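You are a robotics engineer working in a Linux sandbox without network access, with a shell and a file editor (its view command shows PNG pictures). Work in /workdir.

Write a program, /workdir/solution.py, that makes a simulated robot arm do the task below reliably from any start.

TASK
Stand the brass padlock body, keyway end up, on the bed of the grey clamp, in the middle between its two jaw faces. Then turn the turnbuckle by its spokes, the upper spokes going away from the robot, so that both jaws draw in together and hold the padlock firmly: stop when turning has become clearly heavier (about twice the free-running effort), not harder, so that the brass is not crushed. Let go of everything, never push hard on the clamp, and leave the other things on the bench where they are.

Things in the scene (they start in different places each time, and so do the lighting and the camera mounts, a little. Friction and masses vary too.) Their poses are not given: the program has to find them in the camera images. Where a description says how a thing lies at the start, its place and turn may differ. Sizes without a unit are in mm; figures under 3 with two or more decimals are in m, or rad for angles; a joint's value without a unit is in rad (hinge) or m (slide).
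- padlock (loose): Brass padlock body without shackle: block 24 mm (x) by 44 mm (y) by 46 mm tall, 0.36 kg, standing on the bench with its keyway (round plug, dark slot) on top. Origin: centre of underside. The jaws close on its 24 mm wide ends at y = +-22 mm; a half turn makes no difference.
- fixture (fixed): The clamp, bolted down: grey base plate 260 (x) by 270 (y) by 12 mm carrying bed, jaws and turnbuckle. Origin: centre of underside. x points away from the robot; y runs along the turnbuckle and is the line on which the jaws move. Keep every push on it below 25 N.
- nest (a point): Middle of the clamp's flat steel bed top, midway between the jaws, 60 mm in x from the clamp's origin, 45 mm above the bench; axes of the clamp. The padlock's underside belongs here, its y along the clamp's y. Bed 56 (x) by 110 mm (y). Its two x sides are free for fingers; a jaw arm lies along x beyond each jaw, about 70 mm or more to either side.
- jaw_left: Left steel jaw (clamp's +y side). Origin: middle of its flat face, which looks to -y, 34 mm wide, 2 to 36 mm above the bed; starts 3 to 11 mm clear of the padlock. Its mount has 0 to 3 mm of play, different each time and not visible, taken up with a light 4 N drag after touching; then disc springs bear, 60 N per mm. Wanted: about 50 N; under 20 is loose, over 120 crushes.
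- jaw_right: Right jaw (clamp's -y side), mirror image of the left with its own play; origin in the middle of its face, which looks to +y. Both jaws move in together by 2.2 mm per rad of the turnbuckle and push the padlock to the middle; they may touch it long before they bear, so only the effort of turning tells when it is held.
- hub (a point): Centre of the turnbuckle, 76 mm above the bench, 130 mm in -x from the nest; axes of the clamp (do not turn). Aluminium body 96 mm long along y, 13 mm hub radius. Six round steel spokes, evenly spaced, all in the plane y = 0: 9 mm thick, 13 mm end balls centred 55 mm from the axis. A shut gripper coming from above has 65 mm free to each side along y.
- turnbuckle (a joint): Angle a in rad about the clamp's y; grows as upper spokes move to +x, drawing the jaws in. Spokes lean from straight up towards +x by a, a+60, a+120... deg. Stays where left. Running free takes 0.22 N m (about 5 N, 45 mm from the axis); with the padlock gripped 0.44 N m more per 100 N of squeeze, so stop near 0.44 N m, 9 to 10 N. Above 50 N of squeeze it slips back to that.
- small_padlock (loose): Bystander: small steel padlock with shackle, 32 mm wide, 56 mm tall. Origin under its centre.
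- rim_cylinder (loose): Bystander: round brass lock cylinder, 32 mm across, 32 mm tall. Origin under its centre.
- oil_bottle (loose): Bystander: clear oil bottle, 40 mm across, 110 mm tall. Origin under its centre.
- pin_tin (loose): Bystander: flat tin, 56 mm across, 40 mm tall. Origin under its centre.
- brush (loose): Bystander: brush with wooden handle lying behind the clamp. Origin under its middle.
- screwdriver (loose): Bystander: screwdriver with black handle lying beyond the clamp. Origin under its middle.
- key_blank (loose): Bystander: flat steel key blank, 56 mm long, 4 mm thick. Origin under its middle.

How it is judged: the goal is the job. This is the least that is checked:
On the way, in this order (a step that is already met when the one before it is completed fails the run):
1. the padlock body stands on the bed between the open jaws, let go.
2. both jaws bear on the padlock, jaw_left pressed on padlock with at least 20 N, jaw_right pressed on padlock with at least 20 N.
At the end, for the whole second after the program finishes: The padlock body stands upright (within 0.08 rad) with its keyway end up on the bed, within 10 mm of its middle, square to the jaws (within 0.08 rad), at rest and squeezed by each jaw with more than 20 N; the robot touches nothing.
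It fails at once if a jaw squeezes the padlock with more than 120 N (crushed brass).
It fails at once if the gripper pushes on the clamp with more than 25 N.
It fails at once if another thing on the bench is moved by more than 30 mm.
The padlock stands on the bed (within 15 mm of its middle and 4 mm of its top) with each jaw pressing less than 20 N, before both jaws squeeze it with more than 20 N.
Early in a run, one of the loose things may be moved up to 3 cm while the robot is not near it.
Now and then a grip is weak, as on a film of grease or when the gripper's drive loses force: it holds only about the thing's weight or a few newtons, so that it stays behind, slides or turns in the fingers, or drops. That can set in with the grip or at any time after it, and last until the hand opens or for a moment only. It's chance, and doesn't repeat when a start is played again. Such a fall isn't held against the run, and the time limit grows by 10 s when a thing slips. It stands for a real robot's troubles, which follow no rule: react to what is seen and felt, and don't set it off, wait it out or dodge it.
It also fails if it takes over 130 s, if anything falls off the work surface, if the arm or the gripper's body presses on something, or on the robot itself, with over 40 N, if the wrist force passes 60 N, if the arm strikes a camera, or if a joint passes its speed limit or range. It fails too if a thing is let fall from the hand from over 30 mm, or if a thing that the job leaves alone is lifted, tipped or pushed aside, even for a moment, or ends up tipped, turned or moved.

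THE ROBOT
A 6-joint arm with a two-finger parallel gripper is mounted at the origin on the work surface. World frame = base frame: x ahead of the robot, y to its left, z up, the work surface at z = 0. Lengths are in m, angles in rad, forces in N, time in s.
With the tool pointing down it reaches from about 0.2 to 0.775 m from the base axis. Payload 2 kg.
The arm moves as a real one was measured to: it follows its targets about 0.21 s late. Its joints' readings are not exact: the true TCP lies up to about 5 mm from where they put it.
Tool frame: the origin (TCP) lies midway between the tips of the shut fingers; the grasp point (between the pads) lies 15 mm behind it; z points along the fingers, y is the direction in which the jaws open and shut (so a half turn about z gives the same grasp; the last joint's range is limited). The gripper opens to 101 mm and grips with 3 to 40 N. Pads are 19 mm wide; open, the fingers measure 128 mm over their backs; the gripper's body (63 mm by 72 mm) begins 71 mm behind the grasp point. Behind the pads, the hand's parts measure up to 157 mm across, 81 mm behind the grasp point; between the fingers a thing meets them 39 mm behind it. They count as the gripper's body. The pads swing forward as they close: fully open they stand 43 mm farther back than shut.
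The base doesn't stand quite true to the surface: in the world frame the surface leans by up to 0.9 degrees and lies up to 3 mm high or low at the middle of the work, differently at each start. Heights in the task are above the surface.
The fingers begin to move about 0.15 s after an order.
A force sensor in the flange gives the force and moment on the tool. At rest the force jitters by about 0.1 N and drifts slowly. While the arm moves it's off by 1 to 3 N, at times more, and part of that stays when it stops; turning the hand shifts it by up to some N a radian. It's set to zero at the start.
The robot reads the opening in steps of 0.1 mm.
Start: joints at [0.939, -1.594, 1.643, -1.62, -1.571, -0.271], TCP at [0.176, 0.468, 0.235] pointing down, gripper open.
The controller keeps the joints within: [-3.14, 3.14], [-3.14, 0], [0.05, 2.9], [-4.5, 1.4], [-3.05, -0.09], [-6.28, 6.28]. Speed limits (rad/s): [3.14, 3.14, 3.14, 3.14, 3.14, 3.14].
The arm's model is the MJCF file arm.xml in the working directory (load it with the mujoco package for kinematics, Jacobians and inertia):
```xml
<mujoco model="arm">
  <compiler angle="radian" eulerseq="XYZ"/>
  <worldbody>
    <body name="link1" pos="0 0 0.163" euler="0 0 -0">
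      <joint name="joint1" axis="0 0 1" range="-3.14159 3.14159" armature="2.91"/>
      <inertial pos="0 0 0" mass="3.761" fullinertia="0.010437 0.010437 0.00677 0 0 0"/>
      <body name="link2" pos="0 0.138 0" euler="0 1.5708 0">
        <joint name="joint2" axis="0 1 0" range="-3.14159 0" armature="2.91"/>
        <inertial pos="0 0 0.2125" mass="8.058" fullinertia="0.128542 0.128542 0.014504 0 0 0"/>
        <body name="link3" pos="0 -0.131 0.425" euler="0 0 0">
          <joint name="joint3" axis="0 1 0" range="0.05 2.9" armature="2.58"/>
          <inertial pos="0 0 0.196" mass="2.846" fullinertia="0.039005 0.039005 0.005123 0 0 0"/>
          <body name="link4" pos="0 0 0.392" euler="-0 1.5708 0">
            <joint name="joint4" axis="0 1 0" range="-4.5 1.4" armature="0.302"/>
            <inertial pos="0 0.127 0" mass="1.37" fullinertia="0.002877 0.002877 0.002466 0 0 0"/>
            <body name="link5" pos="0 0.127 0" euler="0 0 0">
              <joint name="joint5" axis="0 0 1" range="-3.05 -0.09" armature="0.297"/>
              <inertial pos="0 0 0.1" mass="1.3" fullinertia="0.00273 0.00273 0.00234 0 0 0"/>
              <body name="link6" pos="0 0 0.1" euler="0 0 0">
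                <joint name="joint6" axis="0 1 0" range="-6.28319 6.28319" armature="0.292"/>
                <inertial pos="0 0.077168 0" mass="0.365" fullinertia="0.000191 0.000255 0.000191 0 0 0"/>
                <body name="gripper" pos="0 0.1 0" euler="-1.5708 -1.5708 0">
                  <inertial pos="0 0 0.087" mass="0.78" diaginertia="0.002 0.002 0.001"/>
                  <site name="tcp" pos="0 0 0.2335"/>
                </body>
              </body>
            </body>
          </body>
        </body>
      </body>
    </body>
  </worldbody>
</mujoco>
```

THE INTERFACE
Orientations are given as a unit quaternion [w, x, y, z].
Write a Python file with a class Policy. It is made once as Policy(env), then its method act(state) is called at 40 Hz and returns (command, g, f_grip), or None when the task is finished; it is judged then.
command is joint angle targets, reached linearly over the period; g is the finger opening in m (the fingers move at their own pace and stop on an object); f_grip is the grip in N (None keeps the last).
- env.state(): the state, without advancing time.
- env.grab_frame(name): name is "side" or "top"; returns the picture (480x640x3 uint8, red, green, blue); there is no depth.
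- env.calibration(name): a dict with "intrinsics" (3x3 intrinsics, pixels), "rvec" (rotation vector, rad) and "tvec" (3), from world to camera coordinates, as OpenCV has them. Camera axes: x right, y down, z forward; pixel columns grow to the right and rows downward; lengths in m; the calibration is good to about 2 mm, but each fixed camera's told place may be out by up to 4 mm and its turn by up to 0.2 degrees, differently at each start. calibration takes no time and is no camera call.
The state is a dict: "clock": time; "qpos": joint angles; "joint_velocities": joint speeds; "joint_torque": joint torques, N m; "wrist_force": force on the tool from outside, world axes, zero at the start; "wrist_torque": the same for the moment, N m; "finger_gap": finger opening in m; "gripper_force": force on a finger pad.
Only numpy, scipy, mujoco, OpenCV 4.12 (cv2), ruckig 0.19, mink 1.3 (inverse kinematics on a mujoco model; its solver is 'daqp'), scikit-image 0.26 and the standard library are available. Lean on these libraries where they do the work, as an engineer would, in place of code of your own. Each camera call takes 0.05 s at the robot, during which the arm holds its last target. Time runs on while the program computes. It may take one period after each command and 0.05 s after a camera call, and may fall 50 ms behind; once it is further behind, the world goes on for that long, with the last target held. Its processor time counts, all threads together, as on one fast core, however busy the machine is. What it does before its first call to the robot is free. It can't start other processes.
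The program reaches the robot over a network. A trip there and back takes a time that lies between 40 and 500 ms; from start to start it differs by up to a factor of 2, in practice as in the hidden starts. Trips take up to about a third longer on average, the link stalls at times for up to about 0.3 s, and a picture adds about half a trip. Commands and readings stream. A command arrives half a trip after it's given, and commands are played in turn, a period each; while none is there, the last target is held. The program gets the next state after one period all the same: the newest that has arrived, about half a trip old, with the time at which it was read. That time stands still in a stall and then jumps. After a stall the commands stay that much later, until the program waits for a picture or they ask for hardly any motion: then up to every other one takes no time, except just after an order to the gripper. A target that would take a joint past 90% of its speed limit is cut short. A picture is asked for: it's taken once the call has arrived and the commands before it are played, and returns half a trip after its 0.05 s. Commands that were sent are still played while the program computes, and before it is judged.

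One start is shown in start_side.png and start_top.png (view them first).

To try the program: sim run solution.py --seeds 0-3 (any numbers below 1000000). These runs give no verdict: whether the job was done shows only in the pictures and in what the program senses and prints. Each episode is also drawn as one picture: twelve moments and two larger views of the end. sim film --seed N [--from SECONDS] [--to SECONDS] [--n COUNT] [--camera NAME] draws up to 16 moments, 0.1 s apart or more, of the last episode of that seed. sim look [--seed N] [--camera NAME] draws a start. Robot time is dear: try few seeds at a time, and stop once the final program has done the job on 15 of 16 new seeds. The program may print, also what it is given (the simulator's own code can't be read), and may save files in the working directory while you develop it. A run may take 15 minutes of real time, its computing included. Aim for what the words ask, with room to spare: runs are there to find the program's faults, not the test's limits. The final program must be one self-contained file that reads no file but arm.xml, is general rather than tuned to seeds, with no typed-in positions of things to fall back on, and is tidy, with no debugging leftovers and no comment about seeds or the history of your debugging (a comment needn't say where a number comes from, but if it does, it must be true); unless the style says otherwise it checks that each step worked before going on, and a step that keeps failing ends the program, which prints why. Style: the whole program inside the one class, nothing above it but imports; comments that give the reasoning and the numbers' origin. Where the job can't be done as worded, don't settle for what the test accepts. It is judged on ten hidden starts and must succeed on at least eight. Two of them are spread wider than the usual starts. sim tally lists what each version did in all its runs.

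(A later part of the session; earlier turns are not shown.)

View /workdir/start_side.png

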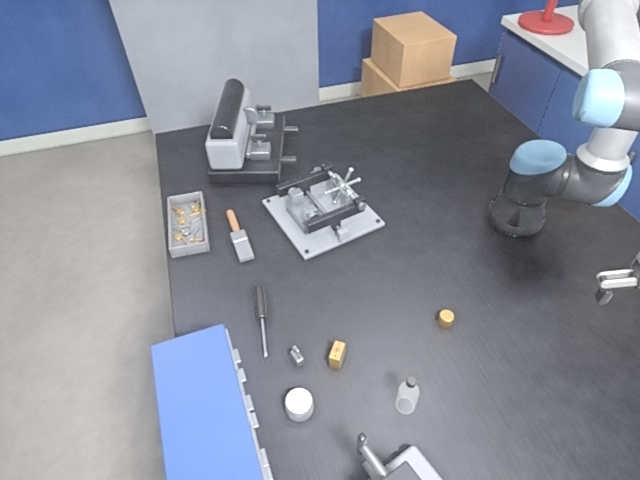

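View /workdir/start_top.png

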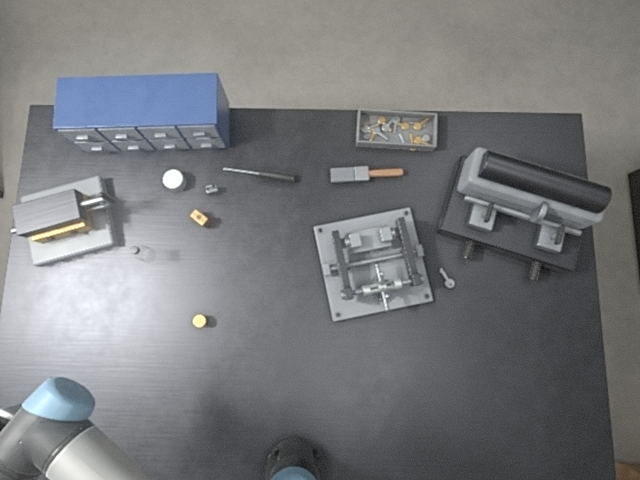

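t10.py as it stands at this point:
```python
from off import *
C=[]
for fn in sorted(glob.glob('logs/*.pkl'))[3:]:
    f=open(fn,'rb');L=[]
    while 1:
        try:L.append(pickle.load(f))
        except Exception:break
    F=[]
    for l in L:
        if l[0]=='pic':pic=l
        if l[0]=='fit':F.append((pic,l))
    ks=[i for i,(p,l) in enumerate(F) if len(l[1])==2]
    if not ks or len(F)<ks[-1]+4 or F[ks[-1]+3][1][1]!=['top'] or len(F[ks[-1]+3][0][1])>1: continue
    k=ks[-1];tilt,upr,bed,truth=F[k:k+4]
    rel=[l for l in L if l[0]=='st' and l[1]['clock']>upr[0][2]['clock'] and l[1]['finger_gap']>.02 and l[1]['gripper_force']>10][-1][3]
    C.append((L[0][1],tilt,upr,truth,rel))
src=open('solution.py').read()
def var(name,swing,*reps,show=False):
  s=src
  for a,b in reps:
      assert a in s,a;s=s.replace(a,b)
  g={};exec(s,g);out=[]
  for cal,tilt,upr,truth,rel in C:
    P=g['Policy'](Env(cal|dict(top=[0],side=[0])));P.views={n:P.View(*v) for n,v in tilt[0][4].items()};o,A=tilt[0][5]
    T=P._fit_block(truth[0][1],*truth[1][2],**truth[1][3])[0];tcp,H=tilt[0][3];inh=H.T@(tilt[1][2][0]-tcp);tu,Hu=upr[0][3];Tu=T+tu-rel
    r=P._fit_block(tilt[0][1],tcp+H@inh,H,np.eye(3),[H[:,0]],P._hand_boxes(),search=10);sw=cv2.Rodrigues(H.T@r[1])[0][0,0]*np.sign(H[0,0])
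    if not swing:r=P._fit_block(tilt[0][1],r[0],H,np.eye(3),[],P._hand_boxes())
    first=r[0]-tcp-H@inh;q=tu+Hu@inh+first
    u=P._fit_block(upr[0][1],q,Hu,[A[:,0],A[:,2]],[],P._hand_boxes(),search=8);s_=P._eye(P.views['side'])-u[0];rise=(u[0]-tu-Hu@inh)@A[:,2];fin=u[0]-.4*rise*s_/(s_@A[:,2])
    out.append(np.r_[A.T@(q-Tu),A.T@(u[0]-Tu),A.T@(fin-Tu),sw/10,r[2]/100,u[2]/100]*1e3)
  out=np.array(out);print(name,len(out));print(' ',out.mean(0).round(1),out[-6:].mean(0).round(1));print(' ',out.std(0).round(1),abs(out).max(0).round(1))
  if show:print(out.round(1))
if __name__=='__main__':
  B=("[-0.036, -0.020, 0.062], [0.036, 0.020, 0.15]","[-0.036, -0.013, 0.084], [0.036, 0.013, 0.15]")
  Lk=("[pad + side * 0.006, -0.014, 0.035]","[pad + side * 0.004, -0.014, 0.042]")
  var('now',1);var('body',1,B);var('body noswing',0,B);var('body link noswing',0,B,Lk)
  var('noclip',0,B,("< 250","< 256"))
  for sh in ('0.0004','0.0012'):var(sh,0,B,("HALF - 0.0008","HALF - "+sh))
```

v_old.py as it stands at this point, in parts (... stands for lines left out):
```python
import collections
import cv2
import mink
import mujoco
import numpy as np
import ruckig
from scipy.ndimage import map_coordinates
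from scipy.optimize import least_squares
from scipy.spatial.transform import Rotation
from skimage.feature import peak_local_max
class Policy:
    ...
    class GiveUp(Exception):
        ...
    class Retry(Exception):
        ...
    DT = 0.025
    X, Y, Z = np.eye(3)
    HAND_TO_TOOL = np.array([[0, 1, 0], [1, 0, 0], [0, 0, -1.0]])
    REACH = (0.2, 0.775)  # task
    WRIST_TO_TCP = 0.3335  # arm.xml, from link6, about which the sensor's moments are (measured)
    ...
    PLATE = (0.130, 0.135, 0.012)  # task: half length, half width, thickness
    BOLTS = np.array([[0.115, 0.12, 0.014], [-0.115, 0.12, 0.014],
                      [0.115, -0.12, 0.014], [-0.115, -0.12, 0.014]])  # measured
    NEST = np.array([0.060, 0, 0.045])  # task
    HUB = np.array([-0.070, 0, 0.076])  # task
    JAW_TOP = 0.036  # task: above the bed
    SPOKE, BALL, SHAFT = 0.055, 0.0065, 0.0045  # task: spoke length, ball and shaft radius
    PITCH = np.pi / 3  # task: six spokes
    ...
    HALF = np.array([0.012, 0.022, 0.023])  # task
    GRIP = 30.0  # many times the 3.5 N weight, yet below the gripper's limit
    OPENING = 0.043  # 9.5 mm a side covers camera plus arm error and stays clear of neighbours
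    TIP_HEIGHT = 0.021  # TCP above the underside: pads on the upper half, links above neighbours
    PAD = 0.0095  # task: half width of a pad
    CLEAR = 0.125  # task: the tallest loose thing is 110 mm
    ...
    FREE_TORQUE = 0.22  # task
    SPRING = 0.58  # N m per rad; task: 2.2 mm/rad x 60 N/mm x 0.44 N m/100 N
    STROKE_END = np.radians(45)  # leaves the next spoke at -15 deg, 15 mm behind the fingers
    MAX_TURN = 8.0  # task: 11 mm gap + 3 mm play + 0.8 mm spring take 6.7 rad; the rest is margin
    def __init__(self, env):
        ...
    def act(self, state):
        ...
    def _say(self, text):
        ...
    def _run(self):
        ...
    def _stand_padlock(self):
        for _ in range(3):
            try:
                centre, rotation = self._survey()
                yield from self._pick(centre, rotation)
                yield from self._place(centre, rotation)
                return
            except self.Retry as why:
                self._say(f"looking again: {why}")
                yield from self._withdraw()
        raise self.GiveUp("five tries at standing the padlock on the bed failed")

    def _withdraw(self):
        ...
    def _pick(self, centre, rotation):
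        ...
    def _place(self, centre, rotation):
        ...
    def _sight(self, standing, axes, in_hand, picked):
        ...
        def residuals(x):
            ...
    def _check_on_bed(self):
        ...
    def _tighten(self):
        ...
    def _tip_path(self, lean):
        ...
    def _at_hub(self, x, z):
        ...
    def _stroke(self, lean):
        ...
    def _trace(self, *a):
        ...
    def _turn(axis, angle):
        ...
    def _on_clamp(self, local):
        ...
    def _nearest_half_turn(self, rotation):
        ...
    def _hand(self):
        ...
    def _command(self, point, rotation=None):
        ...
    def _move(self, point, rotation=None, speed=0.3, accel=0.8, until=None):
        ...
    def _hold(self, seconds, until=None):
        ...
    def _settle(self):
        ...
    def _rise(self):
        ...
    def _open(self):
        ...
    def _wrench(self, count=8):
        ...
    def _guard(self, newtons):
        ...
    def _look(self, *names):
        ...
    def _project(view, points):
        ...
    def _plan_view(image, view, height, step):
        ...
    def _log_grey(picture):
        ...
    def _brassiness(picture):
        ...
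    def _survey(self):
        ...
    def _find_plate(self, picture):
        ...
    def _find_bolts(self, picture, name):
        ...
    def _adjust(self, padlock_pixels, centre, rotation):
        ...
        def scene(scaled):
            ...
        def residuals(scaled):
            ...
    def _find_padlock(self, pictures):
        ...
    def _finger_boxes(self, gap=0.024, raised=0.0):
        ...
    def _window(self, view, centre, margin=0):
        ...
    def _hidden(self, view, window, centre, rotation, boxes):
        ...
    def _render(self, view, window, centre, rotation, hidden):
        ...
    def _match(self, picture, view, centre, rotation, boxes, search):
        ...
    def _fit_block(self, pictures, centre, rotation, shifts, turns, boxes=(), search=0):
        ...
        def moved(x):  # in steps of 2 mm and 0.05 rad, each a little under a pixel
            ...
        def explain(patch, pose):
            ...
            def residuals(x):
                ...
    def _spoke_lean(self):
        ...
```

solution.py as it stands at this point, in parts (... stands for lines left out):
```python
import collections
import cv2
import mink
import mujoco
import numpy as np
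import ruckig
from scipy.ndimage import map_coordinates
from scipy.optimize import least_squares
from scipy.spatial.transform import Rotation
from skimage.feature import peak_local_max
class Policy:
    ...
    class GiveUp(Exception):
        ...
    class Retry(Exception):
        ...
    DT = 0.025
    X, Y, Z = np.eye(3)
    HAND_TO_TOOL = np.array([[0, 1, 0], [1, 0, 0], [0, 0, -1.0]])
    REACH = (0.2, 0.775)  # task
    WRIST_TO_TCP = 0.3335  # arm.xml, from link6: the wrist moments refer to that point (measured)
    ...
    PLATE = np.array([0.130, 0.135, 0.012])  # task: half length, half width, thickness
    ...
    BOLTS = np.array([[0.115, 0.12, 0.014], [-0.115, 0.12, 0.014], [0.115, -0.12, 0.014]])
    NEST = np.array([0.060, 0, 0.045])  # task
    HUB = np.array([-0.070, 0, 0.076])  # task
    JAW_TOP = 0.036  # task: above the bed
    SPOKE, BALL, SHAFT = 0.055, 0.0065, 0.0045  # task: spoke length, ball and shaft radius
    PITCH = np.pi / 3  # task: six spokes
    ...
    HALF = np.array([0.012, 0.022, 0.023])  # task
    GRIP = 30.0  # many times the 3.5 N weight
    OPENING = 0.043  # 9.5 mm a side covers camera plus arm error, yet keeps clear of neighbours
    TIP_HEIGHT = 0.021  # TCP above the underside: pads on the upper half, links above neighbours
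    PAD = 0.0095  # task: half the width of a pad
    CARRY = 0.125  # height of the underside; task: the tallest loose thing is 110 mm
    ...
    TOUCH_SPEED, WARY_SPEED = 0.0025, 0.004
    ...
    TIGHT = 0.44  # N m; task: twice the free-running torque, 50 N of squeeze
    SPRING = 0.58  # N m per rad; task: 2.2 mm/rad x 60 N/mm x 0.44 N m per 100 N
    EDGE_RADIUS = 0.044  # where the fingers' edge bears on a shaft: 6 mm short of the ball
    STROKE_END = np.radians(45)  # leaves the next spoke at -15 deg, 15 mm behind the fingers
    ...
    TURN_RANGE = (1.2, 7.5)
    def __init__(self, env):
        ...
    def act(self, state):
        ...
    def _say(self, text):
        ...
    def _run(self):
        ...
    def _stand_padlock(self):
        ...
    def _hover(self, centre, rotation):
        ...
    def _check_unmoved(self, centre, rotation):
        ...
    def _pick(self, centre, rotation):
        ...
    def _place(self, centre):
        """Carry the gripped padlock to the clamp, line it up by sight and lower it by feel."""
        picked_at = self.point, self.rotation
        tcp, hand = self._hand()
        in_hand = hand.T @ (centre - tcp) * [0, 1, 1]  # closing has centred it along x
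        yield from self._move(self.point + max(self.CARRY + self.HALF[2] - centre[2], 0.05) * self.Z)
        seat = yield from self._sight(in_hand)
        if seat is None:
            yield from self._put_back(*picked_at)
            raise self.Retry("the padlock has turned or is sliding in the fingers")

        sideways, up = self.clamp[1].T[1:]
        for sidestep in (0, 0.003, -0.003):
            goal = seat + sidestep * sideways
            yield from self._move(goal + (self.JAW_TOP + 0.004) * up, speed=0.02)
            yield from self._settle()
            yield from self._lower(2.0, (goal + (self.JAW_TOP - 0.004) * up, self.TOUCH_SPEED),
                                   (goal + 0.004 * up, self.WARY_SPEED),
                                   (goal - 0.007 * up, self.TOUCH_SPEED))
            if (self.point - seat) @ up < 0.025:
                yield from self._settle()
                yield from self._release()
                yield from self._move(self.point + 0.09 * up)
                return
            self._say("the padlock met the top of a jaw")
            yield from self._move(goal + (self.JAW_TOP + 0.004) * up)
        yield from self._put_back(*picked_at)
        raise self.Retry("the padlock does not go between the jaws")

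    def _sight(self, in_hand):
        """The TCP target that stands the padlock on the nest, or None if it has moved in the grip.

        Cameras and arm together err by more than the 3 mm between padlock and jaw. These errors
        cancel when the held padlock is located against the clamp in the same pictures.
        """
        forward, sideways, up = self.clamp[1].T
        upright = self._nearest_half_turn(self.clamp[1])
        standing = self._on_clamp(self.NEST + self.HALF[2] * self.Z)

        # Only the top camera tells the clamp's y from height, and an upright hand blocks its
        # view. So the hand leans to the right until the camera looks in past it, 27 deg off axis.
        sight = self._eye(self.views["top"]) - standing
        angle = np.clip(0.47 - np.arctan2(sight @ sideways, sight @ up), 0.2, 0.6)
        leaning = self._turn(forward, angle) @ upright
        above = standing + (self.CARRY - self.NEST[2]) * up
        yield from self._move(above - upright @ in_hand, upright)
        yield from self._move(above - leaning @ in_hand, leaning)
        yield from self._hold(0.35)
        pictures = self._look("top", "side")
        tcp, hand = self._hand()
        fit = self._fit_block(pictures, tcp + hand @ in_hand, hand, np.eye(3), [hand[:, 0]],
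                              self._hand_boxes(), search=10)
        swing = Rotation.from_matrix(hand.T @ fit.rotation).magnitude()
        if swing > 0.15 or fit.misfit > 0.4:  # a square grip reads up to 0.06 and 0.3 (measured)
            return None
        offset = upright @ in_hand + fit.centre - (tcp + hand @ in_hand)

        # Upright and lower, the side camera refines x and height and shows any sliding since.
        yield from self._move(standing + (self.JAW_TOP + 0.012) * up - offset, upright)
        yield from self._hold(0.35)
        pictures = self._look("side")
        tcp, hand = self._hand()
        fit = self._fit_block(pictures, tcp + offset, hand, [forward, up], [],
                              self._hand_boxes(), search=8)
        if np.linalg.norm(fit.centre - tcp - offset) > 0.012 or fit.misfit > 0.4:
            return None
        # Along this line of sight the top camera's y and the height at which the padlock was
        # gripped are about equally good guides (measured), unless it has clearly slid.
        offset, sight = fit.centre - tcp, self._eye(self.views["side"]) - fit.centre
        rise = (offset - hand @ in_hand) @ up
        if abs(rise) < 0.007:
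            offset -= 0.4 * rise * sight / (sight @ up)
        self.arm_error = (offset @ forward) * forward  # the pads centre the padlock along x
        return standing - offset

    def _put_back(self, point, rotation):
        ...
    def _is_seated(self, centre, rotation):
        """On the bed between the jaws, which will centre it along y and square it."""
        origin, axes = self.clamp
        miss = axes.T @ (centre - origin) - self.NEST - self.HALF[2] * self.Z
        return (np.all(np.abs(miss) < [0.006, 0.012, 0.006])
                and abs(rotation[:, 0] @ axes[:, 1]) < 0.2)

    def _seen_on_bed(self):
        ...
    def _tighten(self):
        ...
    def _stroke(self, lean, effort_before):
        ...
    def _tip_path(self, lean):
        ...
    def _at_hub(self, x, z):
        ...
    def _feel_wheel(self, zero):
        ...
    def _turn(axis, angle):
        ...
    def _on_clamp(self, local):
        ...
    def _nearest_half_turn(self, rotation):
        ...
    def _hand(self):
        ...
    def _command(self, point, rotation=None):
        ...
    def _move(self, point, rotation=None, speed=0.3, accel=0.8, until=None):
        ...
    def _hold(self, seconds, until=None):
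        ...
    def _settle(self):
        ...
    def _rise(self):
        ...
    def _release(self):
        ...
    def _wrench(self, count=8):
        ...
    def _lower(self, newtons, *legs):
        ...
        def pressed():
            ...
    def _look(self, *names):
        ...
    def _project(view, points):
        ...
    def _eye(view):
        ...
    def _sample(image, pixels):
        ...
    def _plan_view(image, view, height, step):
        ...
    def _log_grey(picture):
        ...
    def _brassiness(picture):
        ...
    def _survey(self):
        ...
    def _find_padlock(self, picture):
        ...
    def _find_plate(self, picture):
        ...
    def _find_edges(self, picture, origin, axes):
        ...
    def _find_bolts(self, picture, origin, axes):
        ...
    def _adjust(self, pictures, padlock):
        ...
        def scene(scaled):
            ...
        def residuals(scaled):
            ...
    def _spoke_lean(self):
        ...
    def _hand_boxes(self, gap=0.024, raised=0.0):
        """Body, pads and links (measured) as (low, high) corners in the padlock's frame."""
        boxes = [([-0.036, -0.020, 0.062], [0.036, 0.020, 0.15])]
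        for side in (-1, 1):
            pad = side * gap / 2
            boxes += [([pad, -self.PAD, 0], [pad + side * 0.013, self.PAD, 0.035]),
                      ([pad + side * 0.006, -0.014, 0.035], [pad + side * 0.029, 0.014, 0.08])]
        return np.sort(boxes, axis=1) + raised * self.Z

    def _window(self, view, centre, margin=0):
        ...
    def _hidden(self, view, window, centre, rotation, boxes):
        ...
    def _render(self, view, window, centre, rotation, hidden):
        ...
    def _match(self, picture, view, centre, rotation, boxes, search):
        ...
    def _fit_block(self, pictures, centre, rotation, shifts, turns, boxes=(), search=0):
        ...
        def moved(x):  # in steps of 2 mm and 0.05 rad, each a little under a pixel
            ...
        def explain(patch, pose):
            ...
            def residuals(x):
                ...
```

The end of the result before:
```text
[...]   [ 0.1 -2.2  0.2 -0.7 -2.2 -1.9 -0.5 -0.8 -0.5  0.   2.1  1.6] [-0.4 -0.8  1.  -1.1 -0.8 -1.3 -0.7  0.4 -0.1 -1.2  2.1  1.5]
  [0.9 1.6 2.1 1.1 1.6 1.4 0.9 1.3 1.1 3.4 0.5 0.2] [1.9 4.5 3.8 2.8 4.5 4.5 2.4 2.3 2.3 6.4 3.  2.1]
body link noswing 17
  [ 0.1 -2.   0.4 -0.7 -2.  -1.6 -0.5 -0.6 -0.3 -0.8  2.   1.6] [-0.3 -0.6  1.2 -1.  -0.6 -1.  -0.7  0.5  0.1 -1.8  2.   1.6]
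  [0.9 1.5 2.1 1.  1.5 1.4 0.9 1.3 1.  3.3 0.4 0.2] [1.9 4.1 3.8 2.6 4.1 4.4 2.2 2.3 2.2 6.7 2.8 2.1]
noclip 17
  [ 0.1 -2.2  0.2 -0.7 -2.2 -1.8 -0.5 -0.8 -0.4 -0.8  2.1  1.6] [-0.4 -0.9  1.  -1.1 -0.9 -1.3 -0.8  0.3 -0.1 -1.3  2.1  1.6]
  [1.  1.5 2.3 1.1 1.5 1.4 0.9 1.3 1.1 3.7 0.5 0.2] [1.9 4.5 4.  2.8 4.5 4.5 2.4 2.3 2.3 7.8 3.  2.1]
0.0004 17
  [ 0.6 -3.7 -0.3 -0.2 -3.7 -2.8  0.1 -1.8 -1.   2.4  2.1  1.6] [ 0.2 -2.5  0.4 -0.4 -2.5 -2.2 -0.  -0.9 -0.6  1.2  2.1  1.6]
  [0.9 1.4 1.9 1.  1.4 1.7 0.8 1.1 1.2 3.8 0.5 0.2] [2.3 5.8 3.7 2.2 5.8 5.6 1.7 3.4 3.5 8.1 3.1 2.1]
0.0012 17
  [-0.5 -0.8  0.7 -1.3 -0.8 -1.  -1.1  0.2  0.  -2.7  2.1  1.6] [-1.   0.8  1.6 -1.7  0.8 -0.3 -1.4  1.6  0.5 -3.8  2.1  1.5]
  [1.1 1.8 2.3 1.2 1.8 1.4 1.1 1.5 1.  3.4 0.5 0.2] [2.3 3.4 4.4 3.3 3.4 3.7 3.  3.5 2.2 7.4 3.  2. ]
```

```bash
cd /workdir; python - <<'E'
s=open('solution.py').read()
def rep(a,b):
    global s
    assert a in s,a
    s=s.replace(a,b)
rep("[-0.036, -0.020, 0.062], [0.036, 0.020, 0.15]","[-0.036, -0.013, 0.084], [0.036, 0.013, 0.15]")
rep("[pad + side * 0.006, -0.014, 0.035]","[pad + side * 0.004, -0.014, 0.042]")
rep("(self.JAW_TOP - 0.004) * up","(self.JAW_TOP - 0.007) * up")
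rep("(goal + 0.004 * up, self.WARY_SPEED)","(goal + 0.005 * up, self.WARY_SPEED)")
rep("[0.006, 0.012, 0.006]","[0.006, 0.016, 0.006]")
rep("reads up to 0.06 and 0.3 (measured)","reads up to 0.07 and 0.3 (measured)")
open('solution.py','w').write(s)
E
cat solution.py; awk 'length>100' solution.py | wc -l
```

```text
import collections

import cv2
import mink
import mujoco
import numpy as np
import ruckig
from scipy.ndimage import map_coordinates
from scipy.optimize import least_squares
from scipy.spatial.transform import Rotation
from skimage.feature import peak_local_max


class Policy:
    """Stands the padlock between the clamp's jaws, then tightens the turnbuckle by feel.

    The job is one generator that yields a command per period. Poses are (point, rotation) in
    the world; the padlock's point is its centre. The "hand" frame sits at the TCP with z up the
    tool and x in the closing direction, so hand, gripped padlock and clamp share their axes when
    all is lined up. Units are m, rad, N and s. Numbers marked "task" come from the task's text,
    those marked "measured" were read from this robot's pictures and force traces.
    """

    class GiveUp(Exception):
        """A step keeps failing, or cannot be done safely."""

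    class Retry(Exception):
        """This try at standing the padlock failed, but a fresh look may mend it."""

    View = collections.namedtuple("View", "K R t")
    Fit = collections.namedtuple("Fit", "centre rotation misfit keyway")

    DT = 0.025
    X, Y, Z = np.eye(3)
    HAND_TO_TOOL = np.array([[0, 1, 0], [1, 0, 0], [0, 0, -1.0]])
    REACH = (0.2, 0.775)  # task
    WRIST_TO_TCP = 0.3335  # arm.xml, from link6: the wrist moments refer to that point (measured)

    # The clamp, in its own frame.
    PLATE = np.array([0.130, 0.135, 0.012])  # task: half length, half width, thickness
    # Measured. The fourth bolt is left out: the spokes hide it from the side camera.
    BOLTS = np.array([[0.115, 0.12, 0.014], [-0.115, 0.12, 0.014], [0.115, -0.12, 0.014]])
    NEST = np.array([0.060, 0, 0.045])  # task
    HUB = np.array([-0.070, 0, 0.076])  # task
    JAW_TOP = 0.036  # task: above the bed
    SPOKE, BALL, SHAFT = 0.055, 0.0065, 0.0045  # task: spoke length, ball and shaft radius
    PITCH = np.pi / 3  # task: six spokes

    # The padlock and the grip.
    HALF = np.array([0.012, 0.022, 0.023])  # task
    GRIP = 30.0  # many times the 3.5 N weight
    OPENING = 0.043  # 9.5 mm a side covers camera plus arm error, yet keeps clear of neighbours
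    TIP_HEIGHT = 0.021  # TCP above the underside: pads on the upper half, links above neighbours
    PAD = 0.0095  # task: half the width of a pad
    CARRY = 0.125  # height of the underside; task: the tallest loose thing is 110 mm
    # The arm gives way by 0.1 mm per N and stops about 0.5 s after a touch (measured), so every
    # mm/s adds 5 N to the push. That sets the speeds at which contact is expected or possible.
    TOUCH_SPEED, WARY_SPEED = 0.0025, 0.004

    # The turnbuckle.
    TIGHT = 0.44  # N m; task: twice the free-running torque, 50 N of squeeze
    SPRING = 0.58  # N m per rad; task: 2.2 mm/rad x 60 N/mm x 0.44 N m per 100 N
    EDGE_RADIUS = 0.044  # where the fingers' edge bears on a shaft: 6 mm short of the ball
    STROKE_END = np.radians(45)  # leaves the next spoke at -15 deg, 15 mm behind the fingers
    # Task: gap, play and spring come to 3.8 to 14.8 mm, which is 1.7 to 6.7 rad; plus margin.
    TURN_RANGE = (1.2, 7.5)

    def __init__(self, env):
        cv2.setNumThreads(1)
        self.env = env
        model = mujoco.MjModel.from_xml_path("arm.xml")
        self.commanded, self.measured = mink.Configuration(model), mink.Configuration(model)
        self.ik_task = mink.FrameTask("tcp", "site", position_cost=1.0, orientation_cost=0.3)
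        self.told = {}
        for name in ("top", "side"):
            c = env.calibration(name)
            self.told[name] = self.View(np.array(c["intrinsics"]),
                                        Rotation.from_rotvec(c["rvec"]).as_matrix(),
                                        np.array(c["tvec"]))
        self.views = dict(self.told)
        self.state = env.state()
        self.wrenches = collections.deque(maxlen=40)
        self.commanded.update(self.state["qpos"])
        self.point, self.rotation = self.home = self._hand()
        self.opening, self.holding = self.OPENING, False
        self.clamp = None
        self.arm_error = np.zeros(3)  # true less reckoned TCP near the clamp, as far as known
        self.script = self._run()

    def act(self, state):
        # In a network stall the same reading comes again; count it once.
        if not self.wrenches or state["clock"] > self.state["clock"]:
            self.wrenches.append(np.r_[state["wrist_force"], state["wrist_torque"]])
        self.state = state
        return next(self.script, None)

    def _say(self, text):
        print(f"[{self.state['clock']:5.1f} s] {text}")

    # ------------------------------------------------------------------ standing the padlock

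    def _run(self):
        try:
            yield from self._stand_padlock()
            yield from self._tighten()
            if not self._seen_on_bed():
                raise self.GiveUp("the clamp is tight, but the padlock does not look seated")
            self._say("done: the padlock is clamped")
        except self.GiveUp as why:
            self._say(f"giving up: {why}")
            self.holding = False
            yield from self._rise()

    def _stand_padlock(self):
        centre = np.full(3, np.inf)
        for _ in range(5):
            try:
                before, (centre, rotation) = centre, self._survey()
                if not self._is_seated(centre, rotation):
                    yield from self._hover(centre, rotation)
                    # Things may be shifted until the robot is near, so take a last look from
                    # here, unless two surveys with a visit between them already agree.
                    if np.linalg.norm(centre - before) > 0.003:
                        self._check_unmoved(centre, rotation)
                    yield from self._pick(centre, rotation)
                    yield from self._place(centre)
                self.opening = 0.0
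                yield from self._move(self._at_hub(-0.03, 0.085), self._nearest_half_turn(
                    self.clamp[1] @ self._turn(self.Z, np.pi / 2)))
                if not self._seen_on_bed():
                    raise self.Retry("the padlock is not seen standing between the jaws")
                self._say("the padlock stands on the bed")
                return
            except self.Retry as why:
                self._say(f"looking again: {why}")
                yield from self._release()
                yield from self._rise()
                yield from self._move(*self.home)  # from there both cameras see the whole bench
                yield from self._hold(0.2)
        raise self.GiveUp("five tries at standing the padlock on the bed failed")

    def _hover(self, centre, rotation):
        yield from self._move(centre + 0.13 * rotation[:, 2], self._nearest_half_turn(rotation))
        yield from self._move(centre + 0.08 * rotation[:, 2])
        yield from self._hold(0.1)

    def _check_unmoved(self, centre, rotation):
        fit = self._fit_block(self._look("side"), centre, rotation, rotation.T[:2], [],
                              self._hand_boxes(self.OPENING, raised=0.085))
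        if np.linalg.norm(fit.centre - centre) > 0.004 or fit.misfit > 0.35:
            raise self.Retry("the padlock is no longer where it was seen")

    def _pick(self, centre, rotation):
        up = rotation[:, 2]
        grasp = centre + (self.TIP_HEIGHT - self.HALF[2]) * up
        # Creep while the open tips (5 mm short of the TCP) pass the top edge, give or take 6 mm.
        edge = centre + (self.HALF[2] - 0.005) * up
        yield from self._move(edge + 0.006 * up, speed=0.1)
        yield from self._settle()
        if (yield from self._lower(4.0, (edge - 0.006 * up, 1.5 * self.WARY_SPEED), (grasp, 0.02))):
            raise self.Retry("a finger met something on the way down")
        yield from self._settle()
        self.opening = 0.0
        if not (yield from self._hold(2.0, until=lambda: (
                abs(self.state["finger_gap"] - 2 * self.HALF[0]) < 0.002
                and self.state["gripper_force"] > self.GRIP / 2))):
            raise self.Retry("the fingers did not close firmly on the padlock's 24 mm")
        self.holding = True

    def _place(self, centre):
        """Carry the gripped padlock to the clamp, line it up by sight and lower it by feel."""
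        picked_at = self.point, self.rotation
        tcp, hand = self._hand()
        in_hand = hand.T @ (centre - tcp) * [0, 1, 1]  # closing has centred it along x
        yield from self._move(self.point + max(self.CARRY + self.HALF[2] - centre[2], 0.05) * self.Z)
        seat = yield from self._sight(in_hand)
        if seat is None:
            yield from self._put_back(*picked_at)
            raise self.Retry("the padlock has turned or is sliding in the fingers")

        sideways, up = self.clamp[1].T[1:]
        for sidestep in (0, 0.003, -0.003):
            goal = seat + sidestep * sideways
            yield from self._move(goal + (self.JAW_TOP + 0.004) * up, speed=0.02)
            yield from self._settle()
            yield from self._lower(2.0, (goal + (self.JAW_TOP - 0.007) * up, self.TOUCH_SPEED),
                                   (goal + 0.005 * up, self.WARY_SPEED),
                                   (goal - 0.007 * up, self.TOUCH_SPEED))
            if (self.point - seat) @ up < 0.025:
                yield from self._settle()
                yield from self._release()
                yield from self._move(self.point + 0.09 * up)
                return
            self._say("the padlock met the top of a jaw")
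            yield from self._move(goal + (self.JAW_TOP + 0.004) * up)
        yield from self._put_back(*picked_at)
        raise self.Retry("the padlock does not go between the jaws")

    def _sight(self, in_hand):
        """The TCP target that stands the padlock on the nest, or None if it has moved in the grip.

        Cameras and arm together err by more than the 3 mm between padlock and jaw. These errors
        cancel when the held padlock is located against the clamp in the same pictures.
        """
        forward, sideways, up = self.clamp[1].T
        upright = self._nearest_half_turn(self.clamp[1])
        standing = self._on_clamp(self.NEST + self.HALF[2] * self.Z)

        # Only the top camera tells the clamp's y from height, and an upright hand blocks its
        # view. So the hand leans to the right until the camera looks in past it, 27 deg off axis.
        sight = self._eye(self.views["top"]) - standing
        angle = np.clip(0.47 - np.arctan2(sight @ sideways, sight @ up), 0.2, 0.6)
        leaning = self._turn(forward, angle) @ upright
        above = standing + (self.CARRY - self.NEST[2]) * up
        yield from self._move(above - upright @ in_hand, upright)
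        yield from self._move(above - leaning @ in_hand, leaning)
        yield from self._hold(0.35)
        pictures = self._look("top", "side")
        tcp, hand = self._hand()
        fit = self._fit_block(pictures, tcp + hand @ in_hand, hand, np.eye(3), [hand[:, 0]],
                              self._hand_boxes(), search=10)
        swing = Rotation.from_matrix(hand.T @ fit.rotation).magnitude()
        if swing > 0.15 or fit.misfit > 0.4:  # a square grip reads up to 0.07 and 0.3 (measured)
            return None
        offset = upright @ in_hand + fit.centre - (tcp + hand @ in_hand)

        # Upright and lower, the side camera refines x and height and shows any sliding since.
        yield from self._move(standing + (self.JAW_TOP + 0.012) * up - offset, upright)
        yield from self._hold(0.35)
        pictures = self._look("side")
        tcp, hand = self._hand()
        fit = self._fit_block(pictures, tcp + offset, hand, [forward, up], [],
                              self._hand_boxes(), search=8)
        if np.linalg.norm(fit.centre - tcp - offset) > 0.012 or fit.misfit > 0.4:
            return None
        # Along this line of sight the top camera's y and the height at which the padlock was
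        # gripped are about equally good guides (measured), unless it has clearly slid.
        offset, sight = fit.centre - tcp, self._eye(self.views["side"]) - fit.centre
        rise = (offset - hand @ in_hand) @ up
        if abs(rise) < 0.007:
            offset -= 0.4 * rise * sight / (sight @ up)
        self.arm_error = (offset @ forward) * forward  # the pads centre the padlock along x
        return standing - offset

    def _put_back(self, point, rotation):
        """Set the padlock down where it was picked; let go, it stands square again."""
        yield from self._rise()
        yield from self._move(np.r_[point[:2], self.point[2]], rotation)
        yield from self._move(point + 0.028 * self.Z)  # it can hang up to 25 mm lower than before
        yield from self._settle()
        yield from self._lower(2.0, (point - 0.002 * self.Z, self.WARY_SPEED))
        yield from self._settle()

    def _is_seated(self, centre, rotation):
        """On the bed between the jaws, which will centre it along y and square it."""
        origin, axes = self.clamp
        miss = axes.T @ (centre - origin) - self.NEST - self.HALF[2] * self.Z
        return (np.all(np.abs(miss) < [0.006, 0.016, 0.006])
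                and abs(rotation[:, 0] @ axes[:, 1]) < 0.2)

    def _seen_on_bed(self):
        axes = self.clamp[1]
        left_jaw = np.array([[[-0.017, 0.029, -0.023], [0.017, 0.06, 0.013]]])  # at a middling gap
        fit = self._fit_block(self._look("side"), self._on_clamp(self.NEST + self.HALF[2] * self.Z),
                              axes, axes.T[:2], [axes[:, 2]], left_jaw, search=4)
        return fit.misfit < 0.35 and self._is_seated(fit.centre, fit.rotation)

    # ------------------------------------------------------------------ tightening

    def _tighten(self):
        """Push one spoke after another with the side of the shut fingers until it goes heavily."""
        if not (yield from self._hold(2.0, until=lambda: self.state["finger_gap"] < 0.002)):
            raise self.GiveUp("the fingers do not shut")
        lean, effort, turned, misses = self._spoke_lean(), 0.0, 0.0, 0
        while turned < self.TURN_RANGE[1]:
            reached, effort = yield from self._stroke(lean, effort)
            if effort >= self.TIGHT:
                turned += reached - lean
                if turned < self.TURN_RANGE[0]:
                    raise self.GiveUp("the turnbuckle is blocked before the jaws can have closed")
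                self._say(f"tight: {effort:.2f} N m after {turned:.1f} rad")
                yield from self._rise()
                return
            start, lean = lean, self._spoke_lean()
            ahead = (lean - reached + self.PITCH / 2) % self.PITCH - self.PITCH / 2
            if effort < 0.1 or abs(ahead) > 0.25:
                misses += 1
                self._say("the wheel did not follow the stroke")
                if misses == 3:
                    raise self.GiveUp("three strokes failed to turn the turnbuckle")
< truncated lines 291-526 >
...g keyway up is in sight")
        return min(fits, key=lambda fit: fit.misfit)

    def _find_plate(self, picture):
        """Rough (x, y, yaw) of the base plate: a bright outline of its size on the darker bench."""
        step, reach = 0.004, 52
        grey = cv2.GaussianBlur(self._log_grey(picture), (0, 0), 0.8)
        plan, corner = self._plan_view(grey, self.told["top"], self.PLATE[2], step)
        plan = np.clip(plan - cv2.GaussianBlur(plan, (0, 0), 4), -0.2, 0.2)
        grid = np.dstack(np.meshgrid(*[np.arange(-reach, reach + 1) * step] * 2))
        matches = []
        for yaw in np.radians(np.arange(-44, 45, 2)):  # task: its x points away from the robot
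            outside = (np.abs(grid @ self._turn(self.Z, yaw)[:2, :2]) - self.PLATE[:2]).max(2) / 0.005
            edge = (-outside * np.exp(-outside ** 2 / 2)).astype(np.float32)
            _, score, _, at = cv2.minMaxLoc(cv2.matchTemplate(plan, edge, cv2.TM_CCORR))
            matches.append((score, *(corner[:2] + (np.array(at) + reach) * step), yaw))
        return np.array(max(matches)[1:])

    def _find_edges(self, picture, origin, axes):
        """Marks (clamp point, pixel, direction measured in) on the plate's edges, seen from above.

        The edges are used here because the bolts' shadows shift them by 1.5 mm (measured).
        """
        grey, view = cv2.cvtColor(picture, cv2.COLOR_RGB2GRAY).astype(np.float32), self.told["top"]
        across, marks = np.arange(-0.011, 0.011, 0.00025), []
        for normal in (self.X, -self.X, self.Y, -self.Y):
            along = np.cross(self.Z, normal)
            for middle in (-0.08, 0.08):  # blocks and spokes cross the middle of the edges
                point = normal * self.PLATE + middle * along + self.PLATE[2] * self.Z
                strip = (point + across[:, None, None] * normal
                         + np.linspace(-0.04, 0.04, 40)[:, None] * along)
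                profile = self._sample(grey, self._project(view, origin + strip @ axes.T)).mean(1)
                fall = profile[:-8] - profile[8:]
                if fall.max() > 8:
                    near = np.abs(np.arange(len(fall)) - fall.argmax()) < 12
                    shift = np.average(across[4:-4], weights=np.maximum(fall - fall.max() / 2, 0) * near)
                    # The bright plate looks 0.5 mm larger all round than it is (measured).
                    pixel, outer = self._project(view, origin + (
                        point + np.outer([shift - 0.0005, shift + 0.001], normal)) @ axes.T)
                    marks.append((point, pixel, (outer - pixel) / np.linalg.norm(outer - pixel)))
        if len(marks) < 7:
            raise self.GiveUp("the top camera does not show the clamp's plate")
        return marks

    def _find_bolts(self, picture, origin, axes):
        """Marks on the bolt heads, seen from the side: spots darker than a whole ring round them."""
        grey = self._log_grey(picture)
        smooth = cv2.GaussianBlur(grey, (0, 0), 0.8)
        ring = cv2.ellipse(np.zeros((9, 9), np.uint8), (4, 4), (4, 3), 0, 0, 360, 1)
        depth = cv2.erode(smooth, ring) - smooth
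        offsets, marks = np.mgrid[-3:4, -3:4], []
        for bolt, rough in zip(self.BOLTS, self._project(self.told["side"], origin + self.BOLTS @ axes.T)):
            u, v = np.round(rough).astype(int) - 6
            _, best, _, (du, dv) = cv2.minMaxLoc(depth[v:v + 13, u:u + 13])
            u, v = u + du, v + dv
            if best > 0.1:
                dark = np.maximum(smooth[v, u] + best - grey[v - 3:v + 4, u - 3:u + 4], 0)
                dark *= np.hypot(*offsets) < 3.1
                pixel = (offsets * dark).sum((1, 2))[::-1] / dark.sum() + [u, v]
                marks += [(bolt, pixel, direction) for direction in np.eye(2)]
        if not marks:
            raise self.GiveUp("the side camera does not show the clamp's bolts")
        return marks

    def _adjust(self, pictures, padlock):
        """Likeliest camera errors, bench plane, clamp and padlock place, all in one fit.

        Keeps the clamp and the corrected cameras, which then agree, and returns the padlock's pose.
        """
        plate = self._find_plate(pictures["top"])
        rough = np.r_[plate[:2], 0], self._turn(self.Z, plate[2])
        marks = {"top": self._find_edges(pictures["top"], *rough),
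                 "side": self._find_bolts(pictures["side"], *rough)}
        marks = {name: [np.array(column) for column in zip(*rows)] for name, rows in marks.items()}
        side = self._fit_block({"side": pictures["side"]}, padlock.centre, padlock.rotation,
                               [self.X, self.Y], [], search=7)
        seen = {name: self._project(self.told[name], fit.centre)  # the bottle may spoil the side's
                for name, fit in (("top", padlock), ("side", side)) if fit.misfit < 0.3}
        # Spreads are about half the task's limits: 4 mm and 0.2 deg for each camera, 3 mm and
        # 0.9 deg for the bench. Clamp (x, y, yaw) and padlock (x, y) are as good as free.
        spread = np.r_[([0.002] * 3 + [0.0015] * 3) * 2, 0.0017, 0.007, 0.007, [0.1] * 5]
        middle = (padlock.centre[:2] + plate[:2]) / 2

        def scene(scaled):
            x = scaled * spread
            views = {}
            for (name, told), (shift, turn) in zip(self.told.items(), x[:12].reshape(2, 2, 3)):
                turn = self._turn(turn, 1)
                views[name] = self.View(told.K, turn @ told.R, turn @ told.t + shift)
            tilt = self._turn([x[14], -x[13], 0], 1)
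            places = np.array([plate[:2] + x[15:17], padlock.centre[:2] + x[18:20]])
            origin, foot = np.c_[places, x[12] + (places - middle) @ x[13:15]]
            return (views, (origin, tilt @ self._turn(self.Z, plate[2] + x[17])),
                    (foot + self.HALF[2] * tilt[:, 2], tilt @ padlock.rotation))

        def residuals(scaled):
            views, (origin, axes), (centre, _) = scene(scaled)
            misses = []
            for name, view in views.items():
                points, pixels, directions = marks[name]
                misses.append(((self._project(view, origin + points @ axes.T) - pixels) * directions).sum(1))
            misses += [self._project(views[name], centre) - pixel for name, pixel in seen.items()]
            # A find is good to about 0.3 pixel; arcsinh plays down a false one.
            return np.r_[scaled, 2 * np.arcsinh(np.concatenate(misses) / 0.6)]

        fit = least_squares(residuals, np.zeros(len(spread)), method="lm", ftol=1e-4)
        self.views, self.clamp, pose = scene(fit.x)
        return pose

    def _spoke_lean(self):
        """Lean of the spoke to push next, from the bright balls and shafts in the side picture."""
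        leans = np.radians(np.arange(-25, 35, 0.5))
        angles = (leans[:, None] + self.PITCH * np.arange(-2, 3))[..., None]
        radii = np.array([0.028, 0.035, 0.042, 0.049, 0.054, 0.055, 0.056])
        local = np.stack([radii * np.sin(angles), 0 * radii * angles, radii * np.cos(angles)], axis=-1)
        pixels = self._project(self.views["side"], self._on_clamp(self.HUB + local))
        for _ in range(3):
            grey = cv2.cvtColor(self._look("side")["side"], cv2.COLOR_RGB2GRAY).astype(np.float32)
            ridges = cv2.GaussianBlur(grey, (0, 0), 1) - cv2.GaussianBlur(grey, (0, 0), 3)
            scores = self._sample(ridges, pixels).mean((1, 2))
            if scores.max() - np.median(scores) > 8:  # measured: 24 or more
                return leans[scores.argmax()]
        raise self.GiveUp("the side camera does not show the spokes")

    # ------------------------------------------------------------------ fitting the block

    def _hand_boxes(self, gap=0.024, raised=0.0):
        """Body, pads and links (measured) as (low, high) corners in the padlock's frame."""
        boxes = [([-0.036, -0.013, 0.084], [0.036, 0.013, 0.15])]
        for side in (-1, 1):
            pad = side * gap / 2
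            boxes += [([pad, -self.PAD, 0], [pad + side * 0.013, self.PAD, 0.035]),
                      ([pad + side * 0.004, -0.014, 0.042], [pad + side * 0.029, 0.014, 0.08])]
        return np.sort(boxes, axis=1) + raised * self.Z

    def _window(self, view, centre, margin=0):
        """Pixel rows and columns of a square that holds the block at any turn."""
        radius = int(np.linalg.norm(self.HALF) * view.K[0, 0] / (view.R @ centre + view.t)[2]) + 4
        u, v = np.round(self._project(view, centre)).astype(int)
        span = np.arange(-radius - margin, radius + margin + 1)
        return np.clip(v + span, 0, 479)[:, None], np.clip(u + span, 0, 639)[None, :]

    def _hidden(self, view, window, centre, rotation, boxes):
        """Share of each pixel in which one of `boxes` (block frame) stands before the block."""
        rows, columns = window
        eye = rotation.T @ (self._eye(view) - centre)
        mask = np.zeros((4 * rows.size, 4 * columns.size), np.float32)
        for low, high in boxes:
            if np.any((low >= self.HALF) & (eye > self.HALF) | (high <= -self.HALF) & (eye < -self.HALF)):
                corners = np.array(np.meshgrid(*zip(low, high))).reshape(3, -1).T
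                pixels = self._project(view, centre + corners @ rotation.T) - [columns.min(), rows.min()]
                cv2.fillConvexPoly(mask, cv2.convexHull(np.round(4 * pixels + 1.5).astype(np.int32)), 1)
        return cv2.resize(mask, None, fx=0.25, fy=0.25, interpolation=cv2.INTER_AREA)

    def _render(self, view, window, centre, rotation, hidden):
        """Layers of the block as the camera blurs its colour: three faces, then the keyway plug."""
        rows, columns = window
        eye = rotation.T @ (self._eye(view) - centre)
        layers = np.zeros((rows.size, columns.size, 4))
        for k in np.flatnonzero(np.abs(eye) > self.HALF):
            face = np.roll([[1, 1, 1], [1, 1, -1], [1, -1, -1], [1, -1, 1]], k, axis=1) * np.sign(eye[k])
            # Its rounded edges make the block look a little smaller than it is (measured).
            corners = self._project(view, centre + (face * (self.HALF - 0.0008)) @ rotation.T)
            normals = (np.roll(corners, -1, axis=0) - corners)[:, ::-1] * [1, -1]
            normals /= np.hypot(*normals.T)[:, None]
            normals *= np.sign(((corners.mean(0) - corners) * normals).sum(1))[:, None]
            a, b, c, d = np.clip(normals[:, :1, None] * columns + normals[:, 1:, None] * rows
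                                 - (corners * normals).sum(1)[:, None, None] + 0.5, 0, 1)
            layers[..., k] = np.maximum(a + c - 1, 0) * np.maximum(b + d - 1, 0)
        u, v = self._project(view, centre + np.sign(eye[2]) * self.HALF[2] * rotation[:, 2])
        layers[..., 3] = layers[..., 2] * np.exp(-((columns - u) ** 2 + (rows - v) ** 2) / 4)
        return cv2.GaussianBlur(layers * (1 - hidden)[..., None], (0, 0), 1.9)  # measured blur

    def _match(self, picture, view, centre, rotation, boxes, search):
        """Best correlation of the block's image within `search` pixels, and the pixel it is at."""
        window = self._window(view, centre)
        layers = self._render(view, window, centre, rotation,
                              self._hidden(view, window, centre, rotation, boxes))
        scores = cv2.matchTemplate(self._brassiness(picture[self._window(view, centre, search)]),
                                   (layers @ [0.7, 0.7, 1, 0]).astype(np.float32), cv2.TM_CCOEFF_NORMED)
        _, score, _, at = cv2.minMaxLoc(scores)
        return score, self._project(view, centre) + at - search

    def _fit_block(self, pictures, centre, rotation, shifts, turns, boxes=(), search=0):
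        """Sub-pixel pose of the padlock, free along `shifts` and about `turns` (world axes).

        Each face's colour is fitted too, so the lighting does not matter. Returns centre,
        rotation and the misfit as a share of the block's own signal.
        """
        shifts, turns = np.reshape(shifts, (-1, 3)), np.reshape(turns, (-1, 3))
        if search:
            found = {name: self._match(picture, self.views[name], centre, rotation, boxes, search)[1]
                     for name, picture in pictures.items()}
            centre = centre + least_squares(lambda x: np.concatenate([
                self._project(self.views[name], centre + x @ shifts) - pixel
                for name, pixel in found.items()]), np.zeros(len(shifts)), method="lm").x @ shifts

        def moved(x):  # in steps of 2 mm and 0.05 rad, each a little under a pixel
            return (centre + 0.002 * x[:len(shifts)] @ shifts,
                    self._turn(x[len(shifts):] @ turns, 0.05) @ rotation)

        def explain(patch, pose):
            """Measured and modelled colour. Thin faces are drawn towards the others' colour."""
            view, window, hidden, colour, weight = patch
            layers = self._render(view, window, *pose, hidden).reshape(-1, 4)
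            ties = 0.4 * np.array([[1, -0.8, 0, 0], [0, 1, -0.7, 0], [1, 0, -0.6, 0], [0, 0, 0, 0.2]])
            levels = np.linalg.lstsq(np.r_[layers * weight[:, None], ties],
                                     np.r_[colour * weight, np.zeros(4)], rcond=None)[0]
            return layers @ levels, levels

        for first in (True, False):
            patches = []
            for name, picture in pictures.items():
                view = self.views[name]
                window = self._window(view, centre)
                hidden = self._hidden(view, window, centre, rotation, boxes)
                outline = self._render(view, window, centre, rotation, hidden)[..., :3].sum(2).ravel()
                colour = self._brassiness(picture[window]).ravel()
                colour -= np.median(colour[outline < 0.01])
                # Trust neither clipped pixels nor the rough boxes, and skip what is far off.
                weight = (1 - 0.7 * cv2.GaussianBlur(hidden, (0, 0), 1.5).ravel()) * (outline > 1e-3)
                weight *= picture[window][..., 1].ravel() < 250
                patch = [view, window, hidden, colour, weight]
                miss = explain(patch, (centre, rotation))[0] - colour
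                patches.append(patch[:4] + [weight / np.hypot(1, miss / (20 if first else 6))])

            def residuals(x):
                return np.concatenate([(explain(patch, moved(x))[0] - patch[3]) * patch[4]
                                       for patch in patches] + [x])

            fit = least_squares(residuals, np.zeros(len(shifts) + len(turns)), ftol=3e-3, max_nfev=8)
            centre, rotation = moved(fit.x)
        misfit = max(np.abs(explain(patch, (centre, rotation))[0] - patch[3]) @ (patch[4] > 0)
                     / max(np.maximum(patch[3], 0) @ (patch[4] > 0), 1) for patch in patches)
        levels = explain(patches[0], (centre, rotation))[1]
        return self.Fit(centre, rotation, misfit, -levels[3] / max(levels[2], 1))
23
```

```bash
cd /workdir; python - <<'E'
s=open('solution.py').read()
def rep(a,b):
    global s
    assert a in s,a
    s=s.replace(a,b)
rep('''        centre = np.full(3, np.inf)
''','''        doubted = np.full(3, np.inf)
''')
rep("before, (centre, rotation) = centre, self._survey()","centre, rotation = self._survey()")
rep('''                    # Things may be shifted until the robot is near, so take a last look from
                    # here, unless two surveys with a visit between them already agree.
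                    if np.linalg.norm(centre - before) > 0.003:
                        self._check_unmoved(centre, rotation)
''','''                    # Things may be shifted until the robot is near, so take a last look from
                    # here. A place that was doubted, then found again from above, is believed.
                    if np.linalg.norm(centre - doubted) > 0.003 and self._has_moved(centre, rotation):
                        doubted = centre
                        raise self.Retry("the padlock is no longer where it was seen")
''')
rep("def _check_unmoved","def _has_moved")
rep('''        if np.linalg.norm(fit.centre - centre) > 0.004 or fit.misfit > 0.35:
            raise self.Retry("the padlock is no longer where it was seen")
''','''        return np.linalg.norm(fit.centre - centre) > 0.004 or fit.misfit > 0.35
''')
rep('''        # Creep while the open tips (5 mm short of the TCP) pass the top edge, give or take 6 mm.
        edge = centre + (self.HALF[2] - 0.005) * up
        yield from self._move(edge + 0.006 * up, speed=0.1)
''','''        # Creep from where the open tips, 5 mm short of the TCP, are 6 mm above the padlock.
        # Away from the clamp the limit is 60 N, which allows a little more speed.
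        yield from self._move(centre + (self.HALF[2] + 0.001) * up, speed=0.1)
''')
rep("(edge - 0.006 * up, 1.5 * self.WARY_SPEED), (grasp, 0.02))","(grasp, 1.5 * self.WARY_SPEED))")
rep('''            yield from self._lower(2.0, (goal + (self.JAW_TOP - 0.007)''','''            # Slowest where a touch is likely: at the jaws' top and at the bed.
            yield from self._lower(2.0, (goal + (self.JAW_TOP - 0.007)''')
rep("            if (self.point - seat) @ up < 0.025:\n","            if (self.point - seat) @ up < 0.025:  # well below the jaws' top, so on the bed\n")
rep('''        Each face's colour is fitted too, so the lighting does not matter. Returns centre,
        rotation and the misfit as a share of the block's own signal.
''','''        Each face's colour is fitted too, so the lighting does not matter. The misfit is a share
        of the block's own signal; `keyway` is how much colour the plug takes from the top face.
''')
rep('''"""Measured and modelled colour. Thin faces are drawn towards the others' colour."""''','''"""Modelled colour and the layers' levels; weak ties hold those that barely show."""''')
rep("        for first in (True, False):\n","        for outlier in (20, 6):  # a rough pass, then one that heeds only well-explained pixels\n")
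rep("miss / (20 if first else 6)","miss / outlier")
rep('''                misses.append(((self._project(view, origin + points @ axes.T) - pixels) * directions).sum(1))
''','''                miss = self._project(view, origin + points @ axes.T) - pixels
                misses.append((miss * directions).sum(1))
''')
rep("# measured: 24 or more","# measured: 20 or more")
open('solution.py','w').write(s)
E
sim run solution.py --seeds 200-207 | grep -vE "printed"
```

```text
seed 200: ran (86.91 s, 0.29 s of it while the program computed)
  peaks (forces smoothed over 0.04 s; joint_speed as a share of its limit): {'wrist_N': 11.09, 'joint_speed': 0.4}
    [  4.3 s] looking again: the padlock is no longer where it was seen
    [ 31.5 s] the padlock met the top of a jaw
    [ 37.9 s] the padlock met the top of a jaw
    [ 58.6 s] the padlock stands on the bed
    [ 84.6 s] tight: 0.44 N m after 3.5 rad
    [ 85.5 s] done: the padlock is clamped
seed 201: ran (65.25 s, 0.18 s of it while the program computed)
  peaks (forces smoothed over 0.04 s; joint_speed as a share of its limit): {'wrist_N': 11.05, 'joint_speed': 0.42}
    [ 36.2 s] the padlock stands on the bed
    [ 62.9 s] tight: 0.45 N m after 3.7 rad
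    [ 63.8 s] done: the padlock is clamped
seed 202: ran (67.67 s, 0.13 s of it while the program computed)
  peaks (forces smoothed over 0.04 s; joint_speed as a share of its limit): {'wrist_N': 12.0, 'joint_speed': 0.43}
    [ 36.6 s] the padlock stands on the bed
    [ 65.2 s] tight: 0.44 N m after 4.2 rad
    [ 66.2 s] done: the padlock is clamped
seed 203: ran (80.5 s, 0.24 s of it while the program computed)
  peaks (forces smoothed over 0.04 s; joint_speed as a share of its limit): {'wrist_N': 11.48, 'joint_speed': 0.4}
    [  4.3 s] looking again: the padlock is no longer where it was seen
    [ 44.6 s] the padlock stands on the bed
    [ 78.0 s] tight: 0.44 N m after 4.1 rad
    [ 79.0 s] done: the padlock is clamped
seed 204: ran (66.66 s, 0.15 s of it while the program computed)
  peaks (forces smoothed over 0.04 s; joint_speed as a share of its limit): {'wrist_N': 11.42, 'joint_speed': 0.41}
    [ 36.7 s] the padlock stands on the bed
    [ 64.3 s] tight: 0.44 N m after 3.9 rad
    [ 65.2 s] done: the padlock is clamped
seed 205: ran (69.45 s, 0.26 s of it while the program computed)
  peaks (forces smoothed over 0.04 s; joint_speed as a share of its limit): {'wrist_N': 11.4, 'joint_speed': 0.41}
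    [  3.6 s] looking again: the padlock is no longer where it was seen
    [ 41.3 s] the padlock stands on the bed
    [ 67.2 s] tight: 0.44 N m after 3.3 rad
    [ 68.0 s] done: the padlock is clamped
seed 206: ran (80.81 s, 0.24 s of it while the program computed)
  peaks (forces smoothed over 0.04 s; joint_speed as a share of its limit): {'wrist_N': 11.47, 'joint_speed': 0.4}
    [  4.5 s] looking again: the padlock is no longer where it was seen
    [ 44.3 s] the padlock stands on the bed
    [ 78.3 s] tight: 0.44 N m after 4.3 rad
    [ 79.4 s] done: the padlock is clamped
seed 207: ran (70.34 s, 0.31 s of it while the program computed)
  peaks (forces smoothed over 0.04 s; joint_speed as a share of its limit): {'wrist_N': 11.56, 'joint_speed': 0.42}
    [  3.7 s] looking again: the padlock is no longer where it was seen
    [ 42.1 s] the padlock stands on the bed
    [ 68.1 s] tight: 0.44 N m after 3.5 rad
    [ 68.9 s] done: the padlock is clamped
seed 200 drawn, picture: /workdir/pics/film_51_200.png
seed 201 drawn, picture: /workdir/pics/film_51_201.png
seed 202 drawn, picture: /workdir/pics/film_51_202.png
seed 203 drawn, picture: /workdir/pics/film_51_203.png
seed 204 drawn, picture: /workdir/pics/film_51_204.png
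seed 205 drawn, picture: /workdir/pics/film_51_205.png
seed 206 drawn, picture: /workdir/pics/film_51_206.png
seed 207 drawn, picture: /workdir/pics/film_51_207.png
8 run
```

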